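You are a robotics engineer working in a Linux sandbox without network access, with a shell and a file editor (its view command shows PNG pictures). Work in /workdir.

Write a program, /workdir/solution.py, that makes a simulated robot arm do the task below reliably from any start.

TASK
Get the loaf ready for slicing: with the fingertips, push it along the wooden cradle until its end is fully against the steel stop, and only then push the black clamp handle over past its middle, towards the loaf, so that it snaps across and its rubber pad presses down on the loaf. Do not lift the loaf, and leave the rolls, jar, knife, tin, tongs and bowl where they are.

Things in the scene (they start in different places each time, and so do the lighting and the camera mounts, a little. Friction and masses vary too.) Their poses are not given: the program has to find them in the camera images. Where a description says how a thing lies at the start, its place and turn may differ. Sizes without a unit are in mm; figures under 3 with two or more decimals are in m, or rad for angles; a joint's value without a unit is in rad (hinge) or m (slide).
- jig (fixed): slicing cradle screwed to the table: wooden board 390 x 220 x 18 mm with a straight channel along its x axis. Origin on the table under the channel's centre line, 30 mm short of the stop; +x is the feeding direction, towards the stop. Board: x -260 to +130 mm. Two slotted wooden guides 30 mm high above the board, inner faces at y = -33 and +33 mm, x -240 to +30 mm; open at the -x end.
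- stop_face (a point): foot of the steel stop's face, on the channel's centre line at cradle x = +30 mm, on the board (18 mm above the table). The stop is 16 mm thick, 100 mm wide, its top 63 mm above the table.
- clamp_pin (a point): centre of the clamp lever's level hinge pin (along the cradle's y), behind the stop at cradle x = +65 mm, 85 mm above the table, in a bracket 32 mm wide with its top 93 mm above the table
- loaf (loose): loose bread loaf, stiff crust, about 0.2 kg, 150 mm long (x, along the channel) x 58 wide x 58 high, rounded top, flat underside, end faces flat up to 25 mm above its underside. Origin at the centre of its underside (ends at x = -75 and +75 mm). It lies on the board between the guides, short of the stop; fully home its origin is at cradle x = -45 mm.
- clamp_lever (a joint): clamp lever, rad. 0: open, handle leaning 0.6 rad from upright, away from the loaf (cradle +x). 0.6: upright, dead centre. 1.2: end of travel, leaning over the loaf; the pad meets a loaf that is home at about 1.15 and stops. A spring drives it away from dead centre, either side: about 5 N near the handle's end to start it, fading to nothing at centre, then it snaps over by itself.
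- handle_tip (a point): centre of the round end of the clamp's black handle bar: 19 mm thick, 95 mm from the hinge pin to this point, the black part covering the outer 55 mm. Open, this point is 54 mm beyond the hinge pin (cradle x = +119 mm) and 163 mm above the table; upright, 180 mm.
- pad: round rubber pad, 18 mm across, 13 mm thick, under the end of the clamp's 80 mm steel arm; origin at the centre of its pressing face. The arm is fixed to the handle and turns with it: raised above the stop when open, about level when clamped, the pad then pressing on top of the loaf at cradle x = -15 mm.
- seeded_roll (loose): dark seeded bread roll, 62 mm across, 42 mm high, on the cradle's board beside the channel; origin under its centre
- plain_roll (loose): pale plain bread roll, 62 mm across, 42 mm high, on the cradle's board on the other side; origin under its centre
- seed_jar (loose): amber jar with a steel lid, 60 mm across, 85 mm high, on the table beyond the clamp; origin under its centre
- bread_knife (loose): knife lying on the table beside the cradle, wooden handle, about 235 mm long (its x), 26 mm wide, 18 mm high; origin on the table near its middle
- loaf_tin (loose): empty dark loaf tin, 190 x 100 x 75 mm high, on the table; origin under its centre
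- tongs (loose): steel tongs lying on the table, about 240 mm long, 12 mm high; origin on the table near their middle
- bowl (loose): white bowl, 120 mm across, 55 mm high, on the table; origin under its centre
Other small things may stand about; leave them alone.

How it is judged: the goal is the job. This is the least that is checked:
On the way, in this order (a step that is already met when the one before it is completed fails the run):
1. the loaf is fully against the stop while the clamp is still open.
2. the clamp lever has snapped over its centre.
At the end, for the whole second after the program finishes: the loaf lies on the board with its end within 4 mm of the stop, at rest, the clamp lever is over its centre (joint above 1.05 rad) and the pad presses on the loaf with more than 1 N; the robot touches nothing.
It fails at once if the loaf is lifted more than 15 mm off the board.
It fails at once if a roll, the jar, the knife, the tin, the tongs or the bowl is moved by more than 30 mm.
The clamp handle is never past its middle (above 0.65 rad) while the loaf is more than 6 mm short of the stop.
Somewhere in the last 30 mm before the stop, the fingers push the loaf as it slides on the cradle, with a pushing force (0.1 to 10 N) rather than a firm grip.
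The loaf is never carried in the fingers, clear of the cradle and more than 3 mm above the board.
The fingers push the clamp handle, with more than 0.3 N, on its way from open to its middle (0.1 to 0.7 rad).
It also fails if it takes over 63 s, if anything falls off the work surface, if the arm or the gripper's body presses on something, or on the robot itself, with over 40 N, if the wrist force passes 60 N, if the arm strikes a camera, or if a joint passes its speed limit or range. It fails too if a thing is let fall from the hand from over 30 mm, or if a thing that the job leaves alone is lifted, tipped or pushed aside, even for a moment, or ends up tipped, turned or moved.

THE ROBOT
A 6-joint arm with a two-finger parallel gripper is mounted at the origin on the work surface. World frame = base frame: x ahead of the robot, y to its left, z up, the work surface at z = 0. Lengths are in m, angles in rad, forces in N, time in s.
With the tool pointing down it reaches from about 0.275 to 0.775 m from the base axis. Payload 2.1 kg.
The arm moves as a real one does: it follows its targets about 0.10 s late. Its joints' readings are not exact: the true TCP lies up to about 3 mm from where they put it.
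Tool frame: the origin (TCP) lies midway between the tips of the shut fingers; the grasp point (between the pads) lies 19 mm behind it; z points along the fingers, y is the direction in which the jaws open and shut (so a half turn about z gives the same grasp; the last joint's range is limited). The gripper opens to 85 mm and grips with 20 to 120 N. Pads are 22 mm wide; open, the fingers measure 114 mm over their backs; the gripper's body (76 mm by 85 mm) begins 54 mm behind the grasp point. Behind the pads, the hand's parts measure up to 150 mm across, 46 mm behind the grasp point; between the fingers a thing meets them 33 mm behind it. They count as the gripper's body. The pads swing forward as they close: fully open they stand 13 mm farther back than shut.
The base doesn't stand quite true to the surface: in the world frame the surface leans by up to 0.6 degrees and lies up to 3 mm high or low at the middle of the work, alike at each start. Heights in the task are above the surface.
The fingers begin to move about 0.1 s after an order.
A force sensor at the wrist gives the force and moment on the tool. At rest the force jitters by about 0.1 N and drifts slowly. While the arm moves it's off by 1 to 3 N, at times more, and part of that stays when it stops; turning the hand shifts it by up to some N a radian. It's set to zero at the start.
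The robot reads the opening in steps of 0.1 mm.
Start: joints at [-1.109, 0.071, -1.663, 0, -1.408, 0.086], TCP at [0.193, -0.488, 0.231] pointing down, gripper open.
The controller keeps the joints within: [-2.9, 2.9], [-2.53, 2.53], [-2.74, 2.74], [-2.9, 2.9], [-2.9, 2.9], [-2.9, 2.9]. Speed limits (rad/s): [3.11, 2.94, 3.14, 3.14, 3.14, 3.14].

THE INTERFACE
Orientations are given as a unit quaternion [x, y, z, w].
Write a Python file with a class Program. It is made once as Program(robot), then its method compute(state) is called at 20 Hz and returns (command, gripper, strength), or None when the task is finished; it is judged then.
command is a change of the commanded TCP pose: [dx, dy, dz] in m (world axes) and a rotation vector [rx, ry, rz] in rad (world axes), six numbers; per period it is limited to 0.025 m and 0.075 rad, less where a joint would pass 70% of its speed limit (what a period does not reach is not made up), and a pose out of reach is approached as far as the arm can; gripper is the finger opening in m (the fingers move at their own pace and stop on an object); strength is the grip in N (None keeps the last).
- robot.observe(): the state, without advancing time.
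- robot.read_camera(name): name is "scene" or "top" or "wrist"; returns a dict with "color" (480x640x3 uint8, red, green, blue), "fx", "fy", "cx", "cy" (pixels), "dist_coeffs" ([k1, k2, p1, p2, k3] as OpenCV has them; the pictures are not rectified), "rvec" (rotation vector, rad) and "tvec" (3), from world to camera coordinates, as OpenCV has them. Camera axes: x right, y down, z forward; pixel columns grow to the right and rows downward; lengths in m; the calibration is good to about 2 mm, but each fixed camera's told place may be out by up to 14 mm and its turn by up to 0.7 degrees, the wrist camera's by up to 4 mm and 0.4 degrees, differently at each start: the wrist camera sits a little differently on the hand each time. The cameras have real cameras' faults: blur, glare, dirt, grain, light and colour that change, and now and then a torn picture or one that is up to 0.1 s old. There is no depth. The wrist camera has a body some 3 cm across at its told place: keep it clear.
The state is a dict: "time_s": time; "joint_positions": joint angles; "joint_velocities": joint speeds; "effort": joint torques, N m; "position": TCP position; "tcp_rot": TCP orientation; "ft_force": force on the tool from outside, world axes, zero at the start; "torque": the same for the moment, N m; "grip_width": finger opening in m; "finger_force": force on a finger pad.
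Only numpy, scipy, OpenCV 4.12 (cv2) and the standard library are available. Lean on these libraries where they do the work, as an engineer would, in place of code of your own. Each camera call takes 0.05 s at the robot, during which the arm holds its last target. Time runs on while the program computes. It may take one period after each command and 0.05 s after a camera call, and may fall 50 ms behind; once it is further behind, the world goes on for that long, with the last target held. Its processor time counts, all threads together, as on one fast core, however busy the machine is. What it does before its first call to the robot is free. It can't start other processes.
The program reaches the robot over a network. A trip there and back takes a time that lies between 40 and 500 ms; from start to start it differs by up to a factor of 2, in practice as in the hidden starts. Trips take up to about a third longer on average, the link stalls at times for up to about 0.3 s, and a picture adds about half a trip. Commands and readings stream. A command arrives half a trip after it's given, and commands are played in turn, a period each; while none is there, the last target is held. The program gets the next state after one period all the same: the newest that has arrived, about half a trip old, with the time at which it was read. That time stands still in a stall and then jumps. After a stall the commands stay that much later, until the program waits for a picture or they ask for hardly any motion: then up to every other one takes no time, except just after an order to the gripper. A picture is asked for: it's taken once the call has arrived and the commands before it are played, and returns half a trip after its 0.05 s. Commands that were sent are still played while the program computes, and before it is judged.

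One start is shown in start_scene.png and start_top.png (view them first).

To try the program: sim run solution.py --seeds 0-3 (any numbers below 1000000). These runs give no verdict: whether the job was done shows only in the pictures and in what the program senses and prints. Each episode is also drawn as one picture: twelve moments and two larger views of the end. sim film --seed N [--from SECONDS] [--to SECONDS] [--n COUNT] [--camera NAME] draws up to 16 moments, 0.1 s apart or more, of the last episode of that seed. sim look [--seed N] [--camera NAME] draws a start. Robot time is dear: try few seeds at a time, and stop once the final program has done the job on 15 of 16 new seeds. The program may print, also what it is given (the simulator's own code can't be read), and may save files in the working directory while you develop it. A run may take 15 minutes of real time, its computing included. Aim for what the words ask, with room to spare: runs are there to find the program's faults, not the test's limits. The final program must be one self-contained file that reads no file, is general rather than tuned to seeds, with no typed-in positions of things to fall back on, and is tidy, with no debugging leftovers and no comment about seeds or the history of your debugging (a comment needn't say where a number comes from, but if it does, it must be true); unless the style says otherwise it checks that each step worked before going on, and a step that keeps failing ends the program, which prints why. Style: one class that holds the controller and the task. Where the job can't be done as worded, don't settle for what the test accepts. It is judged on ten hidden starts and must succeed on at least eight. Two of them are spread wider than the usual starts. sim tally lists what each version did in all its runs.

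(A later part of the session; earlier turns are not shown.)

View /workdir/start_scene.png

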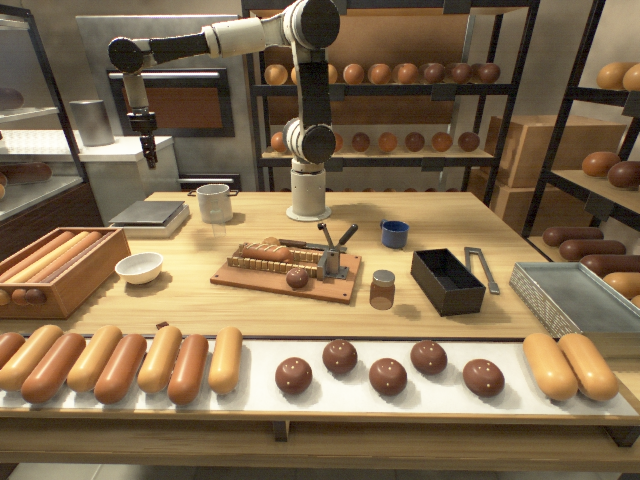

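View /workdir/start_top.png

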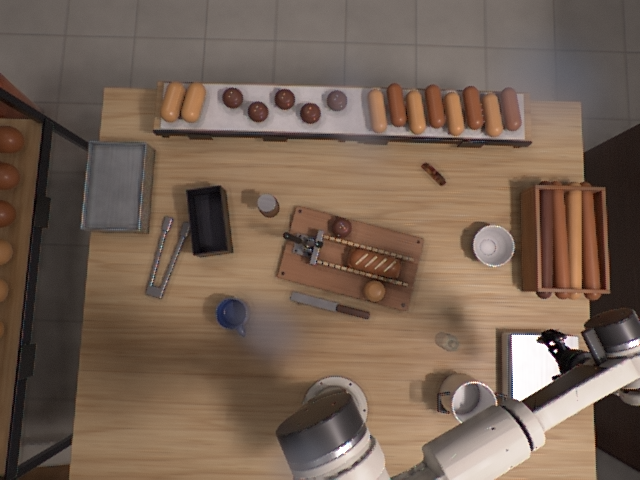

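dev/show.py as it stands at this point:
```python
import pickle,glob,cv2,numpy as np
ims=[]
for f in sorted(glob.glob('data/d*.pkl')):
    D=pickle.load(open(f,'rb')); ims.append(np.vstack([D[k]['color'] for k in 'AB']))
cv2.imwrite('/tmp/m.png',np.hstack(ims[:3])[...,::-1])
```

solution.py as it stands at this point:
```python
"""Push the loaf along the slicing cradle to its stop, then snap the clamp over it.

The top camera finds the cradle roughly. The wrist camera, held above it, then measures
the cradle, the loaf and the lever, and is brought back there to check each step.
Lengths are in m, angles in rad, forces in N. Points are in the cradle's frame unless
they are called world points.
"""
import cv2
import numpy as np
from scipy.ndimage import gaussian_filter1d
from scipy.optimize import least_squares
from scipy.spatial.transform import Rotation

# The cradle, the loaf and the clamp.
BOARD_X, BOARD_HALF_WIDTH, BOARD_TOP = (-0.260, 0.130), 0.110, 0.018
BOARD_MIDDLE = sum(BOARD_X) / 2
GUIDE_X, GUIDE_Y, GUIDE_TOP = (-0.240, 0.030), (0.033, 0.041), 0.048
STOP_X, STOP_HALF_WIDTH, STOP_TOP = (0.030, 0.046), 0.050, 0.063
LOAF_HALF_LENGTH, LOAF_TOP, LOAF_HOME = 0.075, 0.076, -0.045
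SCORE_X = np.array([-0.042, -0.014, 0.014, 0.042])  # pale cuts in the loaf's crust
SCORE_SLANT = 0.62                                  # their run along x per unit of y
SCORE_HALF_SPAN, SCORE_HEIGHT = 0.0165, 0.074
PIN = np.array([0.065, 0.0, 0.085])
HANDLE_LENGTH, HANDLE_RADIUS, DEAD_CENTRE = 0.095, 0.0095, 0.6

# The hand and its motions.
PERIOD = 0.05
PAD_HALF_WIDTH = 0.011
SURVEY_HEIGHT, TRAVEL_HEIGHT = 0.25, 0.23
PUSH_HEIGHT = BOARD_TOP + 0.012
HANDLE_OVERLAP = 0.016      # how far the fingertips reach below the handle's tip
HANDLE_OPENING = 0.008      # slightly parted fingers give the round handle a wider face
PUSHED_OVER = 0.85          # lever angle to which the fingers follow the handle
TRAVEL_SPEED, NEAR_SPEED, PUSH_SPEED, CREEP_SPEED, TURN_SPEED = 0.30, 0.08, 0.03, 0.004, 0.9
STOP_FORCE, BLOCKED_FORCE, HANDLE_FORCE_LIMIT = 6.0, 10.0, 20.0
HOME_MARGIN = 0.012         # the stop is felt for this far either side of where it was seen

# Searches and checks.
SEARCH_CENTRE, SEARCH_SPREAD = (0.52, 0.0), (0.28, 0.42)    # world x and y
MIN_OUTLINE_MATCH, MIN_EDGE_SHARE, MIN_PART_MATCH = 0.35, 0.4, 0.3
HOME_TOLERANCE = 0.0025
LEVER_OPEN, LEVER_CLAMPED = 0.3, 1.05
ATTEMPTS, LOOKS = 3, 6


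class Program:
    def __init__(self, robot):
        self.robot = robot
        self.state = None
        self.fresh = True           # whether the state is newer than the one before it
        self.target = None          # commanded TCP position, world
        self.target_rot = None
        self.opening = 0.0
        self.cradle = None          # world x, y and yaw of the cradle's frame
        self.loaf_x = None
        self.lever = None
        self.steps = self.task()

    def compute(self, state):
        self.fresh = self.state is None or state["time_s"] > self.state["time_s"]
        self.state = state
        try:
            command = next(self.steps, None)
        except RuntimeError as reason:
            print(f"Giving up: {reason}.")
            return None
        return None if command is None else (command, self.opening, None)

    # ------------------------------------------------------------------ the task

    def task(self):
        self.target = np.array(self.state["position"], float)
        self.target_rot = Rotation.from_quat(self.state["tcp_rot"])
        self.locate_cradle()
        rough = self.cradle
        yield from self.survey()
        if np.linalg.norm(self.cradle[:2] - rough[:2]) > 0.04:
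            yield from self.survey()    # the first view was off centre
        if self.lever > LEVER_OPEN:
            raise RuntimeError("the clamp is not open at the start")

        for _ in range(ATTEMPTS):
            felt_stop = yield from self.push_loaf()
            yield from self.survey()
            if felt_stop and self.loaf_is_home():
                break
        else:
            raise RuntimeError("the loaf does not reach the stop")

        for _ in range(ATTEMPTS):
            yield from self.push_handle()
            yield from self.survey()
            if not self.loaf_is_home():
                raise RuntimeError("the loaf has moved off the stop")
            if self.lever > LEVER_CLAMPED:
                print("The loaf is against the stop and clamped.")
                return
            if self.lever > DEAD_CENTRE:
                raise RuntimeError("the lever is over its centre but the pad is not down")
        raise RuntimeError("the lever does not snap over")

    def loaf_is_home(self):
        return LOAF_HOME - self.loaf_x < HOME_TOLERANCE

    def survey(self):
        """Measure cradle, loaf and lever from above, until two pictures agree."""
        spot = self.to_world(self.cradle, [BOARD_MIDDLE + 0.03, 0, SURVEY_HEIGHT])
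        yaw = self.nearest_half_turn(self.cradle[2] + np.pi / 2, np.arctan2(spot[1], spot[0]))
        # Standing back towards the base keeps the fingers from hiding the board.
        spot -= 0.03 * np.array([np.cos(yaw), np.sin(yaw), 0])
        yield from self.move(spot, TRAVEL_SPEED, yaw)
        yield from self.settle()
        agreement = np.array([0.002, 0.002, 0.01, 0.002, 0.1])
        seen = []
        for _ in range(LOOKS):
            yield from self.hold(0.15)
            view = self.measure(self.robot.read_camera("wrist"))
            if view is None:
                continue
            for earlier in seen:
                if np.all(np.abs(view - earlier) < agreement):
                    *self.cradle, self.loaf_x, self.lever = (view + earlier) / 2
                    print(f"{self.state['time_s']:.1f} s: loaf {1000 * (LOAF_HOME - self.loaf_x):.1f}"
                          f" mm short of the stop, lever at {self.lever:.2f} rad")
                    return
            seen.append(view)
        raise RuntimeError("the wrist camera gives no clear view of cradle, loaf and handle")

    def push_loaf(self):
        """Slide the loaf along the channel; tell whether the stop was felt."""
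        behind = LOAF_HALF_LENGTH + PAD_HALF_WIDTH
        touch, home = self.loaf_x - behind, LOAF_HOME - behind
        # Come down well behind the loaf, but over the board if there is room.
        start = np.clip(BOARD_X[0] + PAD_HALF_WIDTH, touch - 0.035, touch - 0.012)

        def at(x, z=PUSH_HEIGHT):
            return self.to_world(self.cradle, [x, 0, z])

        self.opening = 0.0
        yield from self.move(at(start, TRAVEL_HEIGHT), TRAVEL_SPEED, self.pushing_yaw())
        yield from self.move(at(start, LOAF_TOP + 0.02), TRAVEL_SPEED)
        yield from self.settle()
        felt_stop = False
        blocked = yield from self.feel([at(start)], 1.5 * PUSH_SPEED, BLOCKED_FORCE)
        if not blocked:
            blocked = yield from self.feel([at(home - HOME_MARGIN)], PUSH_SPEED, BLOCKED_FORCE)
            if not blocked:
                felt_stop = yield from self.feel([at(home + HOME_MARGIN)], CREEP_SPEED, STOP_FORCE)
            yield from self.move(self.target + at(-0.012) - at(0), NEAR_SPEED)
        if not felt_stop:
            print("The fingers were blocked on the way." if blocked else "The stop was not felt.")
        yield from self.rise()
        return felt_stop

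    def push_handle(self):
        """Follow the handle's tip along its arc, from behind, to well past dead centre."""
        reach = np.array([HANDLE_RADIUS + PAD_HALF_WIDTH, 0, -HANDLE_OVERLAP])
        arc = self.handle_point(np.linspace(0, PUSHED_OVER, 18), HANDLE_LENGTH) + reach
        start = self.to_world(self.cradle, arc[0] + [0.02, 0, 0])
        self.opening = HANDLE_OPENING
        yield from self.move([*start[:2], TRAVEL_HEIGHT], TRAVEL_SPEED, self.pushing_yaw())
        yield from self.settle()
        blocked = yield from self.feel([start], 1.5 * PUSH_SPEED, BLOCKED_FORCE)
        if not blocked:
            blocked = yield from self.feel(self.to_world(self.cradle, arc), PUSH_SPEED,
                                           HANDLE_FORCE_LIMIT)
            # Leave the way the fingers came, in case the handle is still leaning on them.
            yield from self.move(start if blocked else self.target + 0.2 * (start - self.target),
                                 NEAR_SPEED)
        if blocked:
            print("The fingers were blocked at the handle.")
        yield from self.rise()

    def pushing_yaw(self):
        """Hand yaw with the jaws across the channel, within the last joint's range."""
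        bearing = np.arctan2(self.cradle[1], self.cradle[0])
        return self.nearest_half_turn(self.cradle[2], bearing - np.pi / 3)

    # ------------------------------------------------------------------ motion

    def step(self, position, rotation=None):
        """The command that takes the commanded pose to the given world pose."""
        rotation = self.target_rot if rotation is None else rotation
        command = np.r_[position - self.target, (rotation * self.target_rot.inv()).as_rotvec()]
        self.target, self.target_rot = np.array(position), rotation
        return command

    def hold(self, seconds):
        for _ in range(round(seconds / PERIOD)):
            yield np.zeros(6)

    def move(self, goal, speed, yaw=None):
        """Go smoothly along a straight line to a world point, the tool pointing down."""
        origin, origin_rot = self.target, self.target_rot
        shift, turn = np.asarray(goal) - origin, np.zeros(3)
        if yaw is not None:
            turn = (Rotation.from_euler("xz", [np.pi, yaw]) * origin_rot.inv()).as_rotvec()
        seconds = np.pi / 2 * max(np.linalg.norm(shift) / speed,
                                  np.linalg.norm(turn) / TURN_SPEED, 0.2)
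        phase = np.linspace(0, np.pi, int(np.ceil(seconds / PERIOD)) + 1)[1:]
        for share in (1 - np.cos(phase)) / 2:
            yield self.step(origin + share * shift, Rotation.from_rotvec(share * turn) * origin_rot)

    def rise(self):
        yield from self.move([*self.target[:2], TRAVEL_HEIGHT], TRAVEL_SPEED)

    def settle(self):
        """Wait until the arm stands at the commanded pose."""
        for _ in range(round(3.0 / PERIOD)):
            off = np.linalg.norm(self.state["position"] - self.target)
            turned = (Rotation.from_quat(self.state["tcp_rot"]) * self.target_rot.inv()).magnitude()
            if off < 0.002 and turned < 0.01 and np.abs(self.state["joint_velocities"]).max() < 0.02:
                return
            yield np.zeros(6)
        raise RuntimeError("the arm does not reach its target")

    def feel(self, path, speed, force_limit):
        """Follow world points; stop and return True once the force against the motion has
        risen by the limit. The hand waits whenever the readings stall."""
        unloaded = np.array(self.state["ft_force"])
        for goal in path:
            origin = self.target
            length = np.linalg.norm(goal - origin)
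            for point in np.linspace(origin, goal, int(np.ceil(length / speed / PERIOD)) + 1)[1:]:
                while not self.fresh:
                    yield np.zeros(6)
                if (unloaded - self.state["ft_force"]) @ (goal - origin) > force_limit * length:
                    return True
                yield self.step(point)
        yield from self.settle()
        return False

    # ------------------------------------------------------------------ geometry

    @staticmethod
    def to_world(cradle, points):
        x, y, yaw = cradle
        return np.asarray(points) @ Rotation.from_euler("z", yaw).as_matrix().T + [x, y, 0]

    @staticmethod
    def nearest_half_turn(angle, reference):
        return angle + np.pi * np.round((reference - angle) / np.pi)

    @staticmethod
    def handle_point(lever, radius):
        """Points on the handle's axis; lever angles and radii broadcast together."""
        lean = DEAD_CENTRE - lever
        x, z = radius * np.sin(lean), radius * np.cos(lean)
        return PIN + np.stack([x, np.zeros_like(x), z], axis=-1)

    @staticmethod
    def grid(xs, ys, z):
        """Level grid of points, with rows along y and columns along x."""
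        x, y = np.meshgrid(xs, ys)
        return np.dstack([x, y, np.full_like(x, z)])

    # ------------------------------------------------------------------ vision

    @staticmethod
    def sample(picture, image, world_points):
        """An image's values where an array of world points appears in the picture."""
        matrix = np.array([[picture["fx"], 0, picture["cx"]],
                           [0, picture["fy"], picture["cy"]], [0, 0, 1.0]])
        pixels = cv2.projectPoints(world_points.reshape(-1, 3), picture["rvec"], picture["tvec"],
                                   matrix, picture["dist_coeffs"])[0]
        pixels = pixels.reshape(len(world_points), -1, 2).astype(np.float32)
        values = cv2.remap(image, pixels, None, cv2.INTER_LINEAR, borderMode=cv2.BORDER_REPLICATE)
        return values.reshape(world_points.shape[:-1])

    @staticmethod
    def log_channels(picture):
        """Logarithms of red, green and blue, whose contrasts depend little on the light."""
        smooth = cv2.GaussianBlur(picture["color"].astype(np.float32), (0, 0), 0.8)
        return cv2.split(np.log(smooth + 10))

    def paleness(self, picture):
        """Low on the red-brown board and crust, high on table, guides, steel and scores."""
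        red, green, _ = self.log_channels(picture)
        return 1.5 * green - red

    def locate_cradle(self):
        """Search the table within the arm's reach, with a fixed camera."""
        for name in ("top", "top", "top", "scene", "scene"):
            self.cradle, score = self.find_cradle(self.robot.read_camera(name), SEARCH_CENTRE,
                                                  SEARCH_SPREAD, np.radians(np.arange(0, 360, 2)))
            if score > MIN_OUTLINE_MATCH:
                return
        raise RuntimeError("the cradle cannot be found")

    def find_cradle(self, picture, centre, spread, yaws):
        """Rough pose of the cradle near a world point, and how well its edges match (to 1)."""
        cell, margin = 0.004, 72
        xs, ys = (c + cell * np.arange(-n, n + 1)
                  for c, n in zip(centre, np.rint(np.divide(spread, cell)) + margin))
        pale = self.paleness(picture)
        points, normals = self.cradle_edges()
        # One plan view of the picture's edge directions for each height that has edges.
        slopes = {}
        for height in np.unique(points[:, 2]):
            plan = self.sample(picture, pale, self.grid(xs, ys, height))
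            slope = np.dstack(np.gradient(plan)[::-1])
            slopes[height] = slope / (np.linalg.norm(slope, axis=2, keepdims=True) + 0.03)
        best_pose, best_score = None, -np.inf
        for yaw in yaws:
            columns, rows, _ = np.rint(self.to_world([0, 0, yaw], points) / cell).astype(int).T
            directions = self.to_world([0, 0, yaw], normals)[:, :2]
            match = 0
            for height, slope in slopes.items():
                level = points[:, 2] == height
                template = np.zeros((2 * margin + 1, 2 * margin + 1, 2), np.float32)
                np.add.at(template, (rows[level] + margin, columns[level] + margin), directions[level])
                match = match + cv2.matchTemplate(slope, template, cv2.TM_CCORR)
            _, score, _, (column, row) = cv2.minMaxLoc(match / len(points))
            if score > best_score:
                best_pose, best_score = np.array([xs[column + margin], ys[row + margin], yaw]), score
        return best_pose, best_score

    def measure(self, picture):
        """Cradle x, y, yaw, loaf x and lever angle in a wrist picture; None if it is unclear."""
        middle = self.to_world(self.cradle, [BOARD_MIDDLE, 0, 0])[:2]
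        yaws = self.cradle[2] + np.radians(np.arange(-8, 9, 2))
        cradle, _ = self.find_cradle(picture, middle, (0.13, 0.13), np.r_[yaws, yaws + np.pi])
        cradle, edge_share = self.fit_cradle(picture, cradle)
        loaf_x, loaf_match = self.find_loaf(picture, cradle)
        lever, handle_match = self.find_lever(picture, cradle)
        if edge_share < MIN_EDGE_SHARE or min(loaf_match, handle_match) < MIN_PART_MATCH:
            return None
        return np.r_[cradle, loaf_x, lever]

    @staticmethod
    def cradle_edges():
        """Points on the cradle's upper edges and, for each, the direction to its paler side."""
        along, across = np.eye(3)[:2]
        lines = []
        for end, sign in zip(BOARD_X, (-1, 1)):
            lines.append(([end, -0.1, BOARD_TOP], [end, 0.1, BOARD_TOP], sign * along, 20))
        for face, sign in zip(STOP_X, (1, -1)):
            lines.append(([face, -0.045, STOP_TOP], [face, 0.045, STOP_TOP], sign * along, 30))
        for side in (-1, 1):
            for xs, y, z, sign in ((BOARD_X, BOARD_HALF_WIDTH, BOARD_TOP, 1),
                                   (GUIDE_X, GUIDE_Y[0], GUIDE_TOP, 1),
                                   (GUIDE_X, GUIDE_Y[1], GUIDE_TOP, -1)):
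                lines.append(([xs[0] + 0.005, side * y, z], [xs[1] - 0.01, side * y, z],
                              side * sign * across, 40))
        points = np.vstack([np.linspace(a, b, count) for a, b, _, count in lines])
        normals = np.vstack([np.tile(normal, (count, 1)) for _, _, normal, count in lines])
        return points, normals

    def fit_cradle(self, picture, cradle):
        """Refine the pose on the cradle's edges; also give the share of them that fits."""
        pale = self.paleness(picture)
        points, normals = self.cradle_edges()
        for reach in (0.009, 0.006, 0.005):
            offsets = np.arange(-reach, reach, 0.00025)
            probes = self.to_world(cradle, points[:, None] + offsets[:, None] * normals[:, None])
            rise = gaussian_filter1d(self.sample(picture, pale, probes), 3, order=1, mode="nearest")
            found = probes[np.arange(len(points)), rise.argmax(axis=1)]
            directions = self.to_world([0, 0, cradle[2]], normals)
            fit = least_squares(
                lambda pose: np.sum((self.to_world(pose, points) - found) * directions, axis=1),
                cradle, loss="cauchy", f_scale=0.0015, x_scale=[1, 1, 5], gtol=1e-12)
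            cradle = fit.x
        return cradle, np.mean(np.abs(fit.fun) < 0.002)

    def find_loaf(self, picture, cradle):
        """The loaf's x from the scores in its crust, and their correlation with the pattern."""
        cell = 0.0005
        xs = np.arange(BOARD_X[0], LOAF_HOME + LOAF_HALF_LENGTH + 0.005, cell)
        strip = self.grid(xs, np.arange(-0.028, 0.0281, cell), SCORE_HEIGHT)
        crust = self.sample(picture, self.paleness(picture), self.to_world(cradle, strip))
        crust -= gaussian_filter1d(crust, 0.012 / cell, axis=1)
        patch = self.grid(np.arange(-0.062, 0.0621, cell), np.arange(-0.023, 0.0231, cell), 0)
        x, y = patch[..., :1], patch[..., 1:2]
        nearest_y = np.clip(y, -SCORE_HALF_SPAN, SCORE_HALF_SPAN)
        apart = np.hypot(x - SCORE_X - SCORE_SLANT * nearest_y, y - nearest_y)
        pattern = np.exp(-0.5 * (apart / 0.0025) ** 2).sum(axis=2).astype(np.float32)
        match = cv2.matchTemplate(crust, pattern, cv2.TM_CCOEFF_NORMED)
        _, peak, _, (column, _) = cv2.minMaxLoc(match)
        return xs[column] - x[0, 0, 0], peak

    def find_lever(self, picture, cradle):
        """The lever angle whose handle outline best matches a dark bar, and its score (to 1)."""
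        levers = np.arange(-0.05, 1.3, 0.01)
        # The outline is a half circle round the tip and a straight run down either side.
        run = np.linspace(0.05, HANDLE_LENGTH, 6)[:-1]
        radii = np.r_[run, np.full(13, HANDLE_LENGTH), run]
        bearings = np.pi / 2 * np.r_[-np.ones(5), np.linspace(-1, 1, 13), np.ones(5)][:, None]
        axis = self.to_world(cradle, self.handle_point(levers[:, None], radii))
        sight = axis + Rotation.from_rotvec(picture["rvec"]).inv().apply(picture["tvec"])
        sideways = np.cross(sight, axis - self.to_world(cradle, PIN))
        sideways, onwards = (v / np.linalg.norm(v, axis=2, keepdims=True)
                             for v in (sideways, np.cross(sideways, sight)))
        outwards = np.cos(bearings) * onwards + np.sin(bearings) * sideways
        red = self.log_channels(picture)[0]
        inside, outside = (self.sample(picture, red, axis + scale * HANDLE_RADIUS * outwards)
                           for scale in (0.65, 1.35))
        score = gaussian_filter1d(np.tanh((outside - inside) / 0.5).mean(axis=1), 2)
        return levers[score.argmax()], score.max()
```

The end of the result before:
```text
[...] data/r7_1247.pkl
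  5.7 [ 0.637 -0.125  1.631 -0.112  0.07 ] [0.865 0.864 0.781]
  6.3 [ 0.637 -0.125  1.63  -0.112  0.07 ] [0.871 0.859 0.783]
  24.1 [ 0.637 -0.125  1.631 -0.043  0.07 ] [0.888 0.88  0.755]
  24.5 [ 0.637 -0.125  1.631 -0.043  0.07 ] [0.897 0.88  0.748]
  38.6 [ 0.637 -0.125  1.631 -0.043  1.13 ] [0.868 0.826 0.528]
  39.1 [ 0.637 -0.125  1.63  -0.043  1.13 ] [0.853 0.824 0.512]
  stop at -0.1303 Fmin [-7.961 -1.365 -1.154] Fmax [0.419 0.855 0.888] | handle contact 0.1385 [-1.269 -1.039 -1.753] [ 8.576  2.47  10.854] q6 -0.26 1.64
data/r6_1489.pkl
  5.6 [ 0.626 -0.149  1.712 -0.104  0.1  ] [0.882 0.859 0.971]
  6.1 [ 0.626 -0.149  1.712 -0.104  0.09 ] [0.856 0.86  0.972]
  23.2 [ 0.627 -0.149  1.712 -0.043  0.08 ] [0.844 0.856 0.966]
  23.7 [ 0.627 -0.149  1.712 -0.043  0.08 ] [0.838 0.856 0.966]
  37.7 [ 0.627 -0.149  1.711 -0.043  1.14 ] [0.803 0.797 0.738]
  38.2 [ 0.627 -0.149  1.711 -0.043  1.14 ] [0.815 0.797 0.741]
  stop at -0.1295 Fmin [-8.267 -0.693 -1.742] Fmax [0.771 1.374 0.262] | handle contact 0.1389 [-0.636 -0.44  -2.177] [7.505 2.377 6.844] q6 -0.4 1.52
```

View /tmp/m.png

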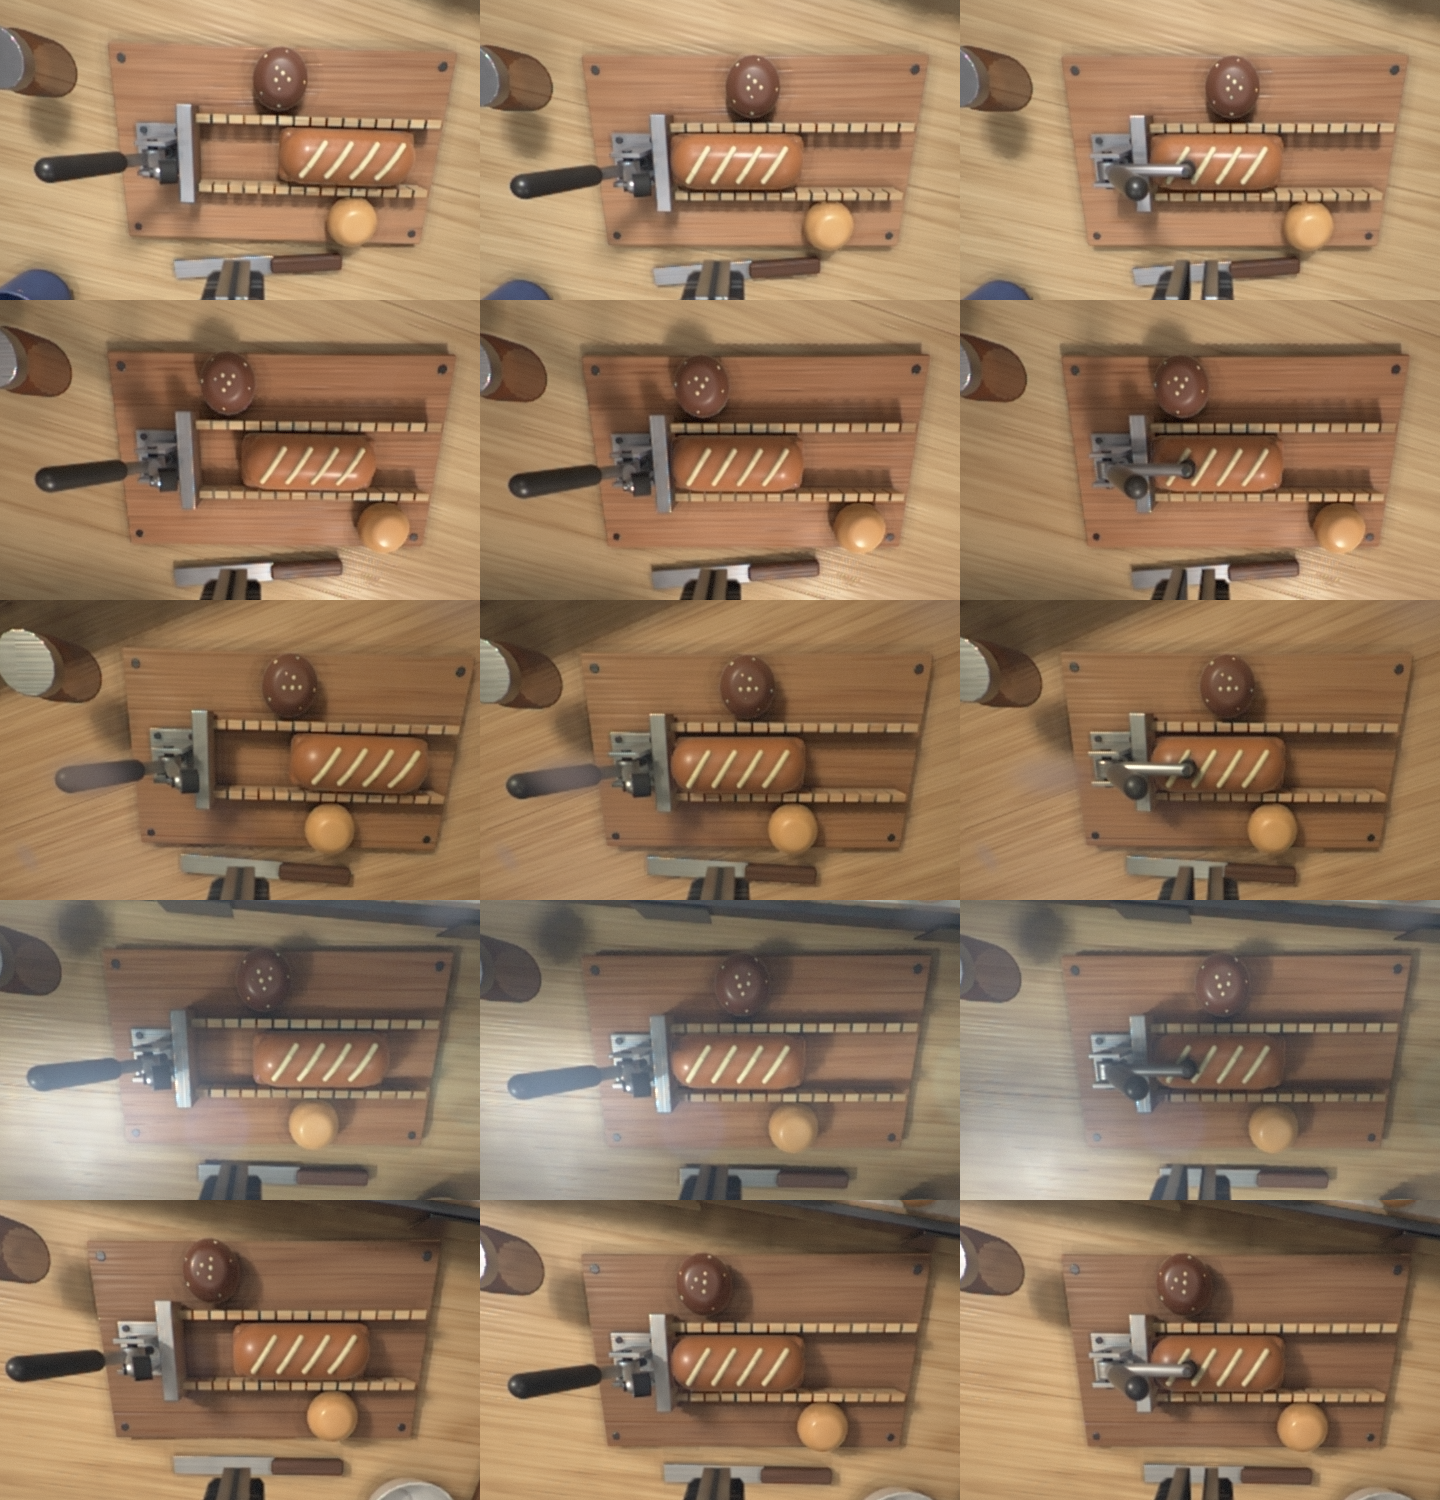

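```bash
cd /workdir; python3 - <<'E'
s=open('solution.py').read()
def rep(a,b):
    global s
    assert a in s,a
    s=s.replace(a,b)
rep("SCORE_X = np.array([-0.042, -0.014, 0.014, 0.042])  # pale cuts in the loaf's crust\nSCORE_SLANT = 0.62                                  # their","SCORE_X = np.array([-0.0405, -0.0125, 0.0155, 0.0435])  # pale cuts in the loaf's crust\nSCORE_SLANT = 0.62                                      # their")
rep("= 6.0, 10.0, 20.0","= 4.5, 10.0, 20.0")
rep("bearing - np.pi / 3","bearing - np.pi / 4")
rep("MIN_OUTLINE_MATCH, MIN_EDGE_SHARE, MIN_PART_MATCH = 0.35, 0.4, 0.3","MIN_CRADLE_MATCH, MIN_EDGE_SHARE, MIN_LOAF_MATCH, MIN_HANDLE_MATCH = 0.35, 0.4, 0.4, 0.35")
rep("MIN_OUTLINE_MATCH","MIN_CRADLE_MATCH")
rep("LEVER_OPEN, LEVER_CLAMPED = 0.3, 1.05","LEVER_CLAMPED = 1.05")
rep("ATTEMPTS, LOOKS = 3, 6","ATTEMPTS, LOOKS = 2, 6\nLAST_HANDLE_RETRY = 46.0    # s; a later one would not end within the time allowed")
rep("if self.lever > LEVER_OPEN:","if self.lever > DEAD_CENTRE:")
rep("        self.lever = None\n","        self.lever = None           # NaN when the handle could not be made out\n")
rep('''        raise RuntimeError("the lever does not snap over")''','''            if self.state["time_s"] > LAST_HANDLE_RETRY:
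                break
        raise RuntimeError("the lever is not seen over its centre")''')
rep("agreement = np.array([0.002, 0.002, 0.01, 0.002, 0.1])","agreement = np.array([0.002, 0.002, 0.01, 0.002])   # cradle x, y, yaw and loaf x")
rep("np.abs(view - earlier) < agreement","np.abs(view - earlier)[:4] < agreement")
rep("no clear view of cradle, loaf and handle","no clear view of the cradle and the loaf")
rep('''        if edge_share < MIN_EDGE_SHARE or min(loaf_match, handle_match) < MIN_PART_MATCH:
            return None
        return np.r_[cradle, loaf_x, lever]''','''        if edge_share < MIN_EDGE_SHARE or loaf_match < MIN_LOAF_MATCH:
            return None
        return np.r_[cradle, loaf_x, lever if handle_match > MIN_HANDLE_MATCH else np.nan]''')
rep('''loaf {1000 * (LOAF_HOME - self.loaf_x):.1f}"
                          f" mm short of the stop, lever at {self.lever:.2f} rad")''','''gap between loaf and stop "
                          f"{1000 * (LOAF_HOME - self.loaf_x):.1f} mm, lever {self.lever:.2f} rad")''')
open('solution.py','w').write(s)
E
cat > dev/false.py <<'E'
import sys,glob,pickle
src=open('solution.py').read().replace("return levers[score.argmax()], score.max()","self.sc=(levers,score); return levers[score.argmax()], score.max()")
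exec(src)
for f in sorted(glob.glob('data/r*.pkl')):
    D=pickle.load(open(f,'rb')); p=Program(None); o=[]
    W=[x for x in D['pics'] if x[0]=='wrist']
    for n,t,cr,c in (W[0],W[2],W[-1]):
        p.cradle=cr; v=p.measure(c); l,s=p.sc; o.append('gap %.1f open %.2f over %.2f'%(1000*(LOAF_HOME-v[3]),s[l<.6].max(),s[l>.6].max()))
    print(f,o, 'scene', np.round(p.find_cradle(D['pics'][0][3],SEARCH_CENTRE,SEARCH_SPREAD,[v[2]])[1],2))
for f in sorted(glob.glob('data/d*.pkl')):
    D=pickle.load(open(f,'rb')); print(p.find_cradle(D['scene'],SEARCH_CENTRE,SEARCH_SPREAD,np.radians(np.arange(0,360,2))),D['b'])
E
python3 dev/false.py
```

```text
data/r10_800.pkl ['gap 92.5 open 0.97 over 0.49', 'gap -1.0 open 0.97 over 0.48', 'gap -1.5 open 0.02 over 0.61'] scene 0.58
data/r4_110.pkl ['gap 78.0 open 0.87 over 0.53', 'gap -0.0 open 0.88 over 0.55', 'gap -0.0 open 0.02 over 0.59'] scene 0.76
data/r5_597.pkl ['gap 50.5 open 0.93 over 0.55', 'gap 0.5 open 0.91 over 0.56', 'gap 0.5 open 0.00 over 0.58'] scene 0.68
data/r6_1489.pkl ['gap 60.5 open 0.97 over 0.52', 'gap -0.0 open 0.97 over 0.46', 'gap -0.5 open 0.02 over 0.74'] scene 0.54
data/r7_1247.pkl ['gap 69.0 open 0.78 over 0.40', 'gap -0.0 open 0.76 over 0.45', 'gap -0.0 open 0.05 over 0.51'] scene 0.58
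data/r8_140.pkl ['gap 90.5 open 0.70 over 0.50', 'gap -0.5 open 0.80 over 0.37', 'gap -0.5 open 0.06 over 0.73'] scene 0.5
data/r9_749.pkl ['gap 52.0 open 0.95 over 0.42', 'gap -0.0 open 0.95 over 0.43', 'gap -0.0 open 0.03 over 0.60'] scene 0.63
(array([ 0.54      , -0.06      ,  1.22173048]), 0.31058841943740845) [ 0.52983427  0.548      -0.122      70.        ]
(array([ 0.624    , -0.076    ,  1.6406095]), 0.3040652573108673) [ 0.57332635  0.544      -0.17       94.        ]
(array([0.616     , 0.064     , 1.29154365]), 0.27842772006988525) [5.68756163e-01 5.24000000e-01 2.00000000e-03 7.40000000e+01]
(array([ 0.54      , -0.012     ,  1.88495559]), 0.3853887617588043) [ 7.22684801e-01  5.32000000e-01 -5.40000000e-02  1.08000000e+02]
```

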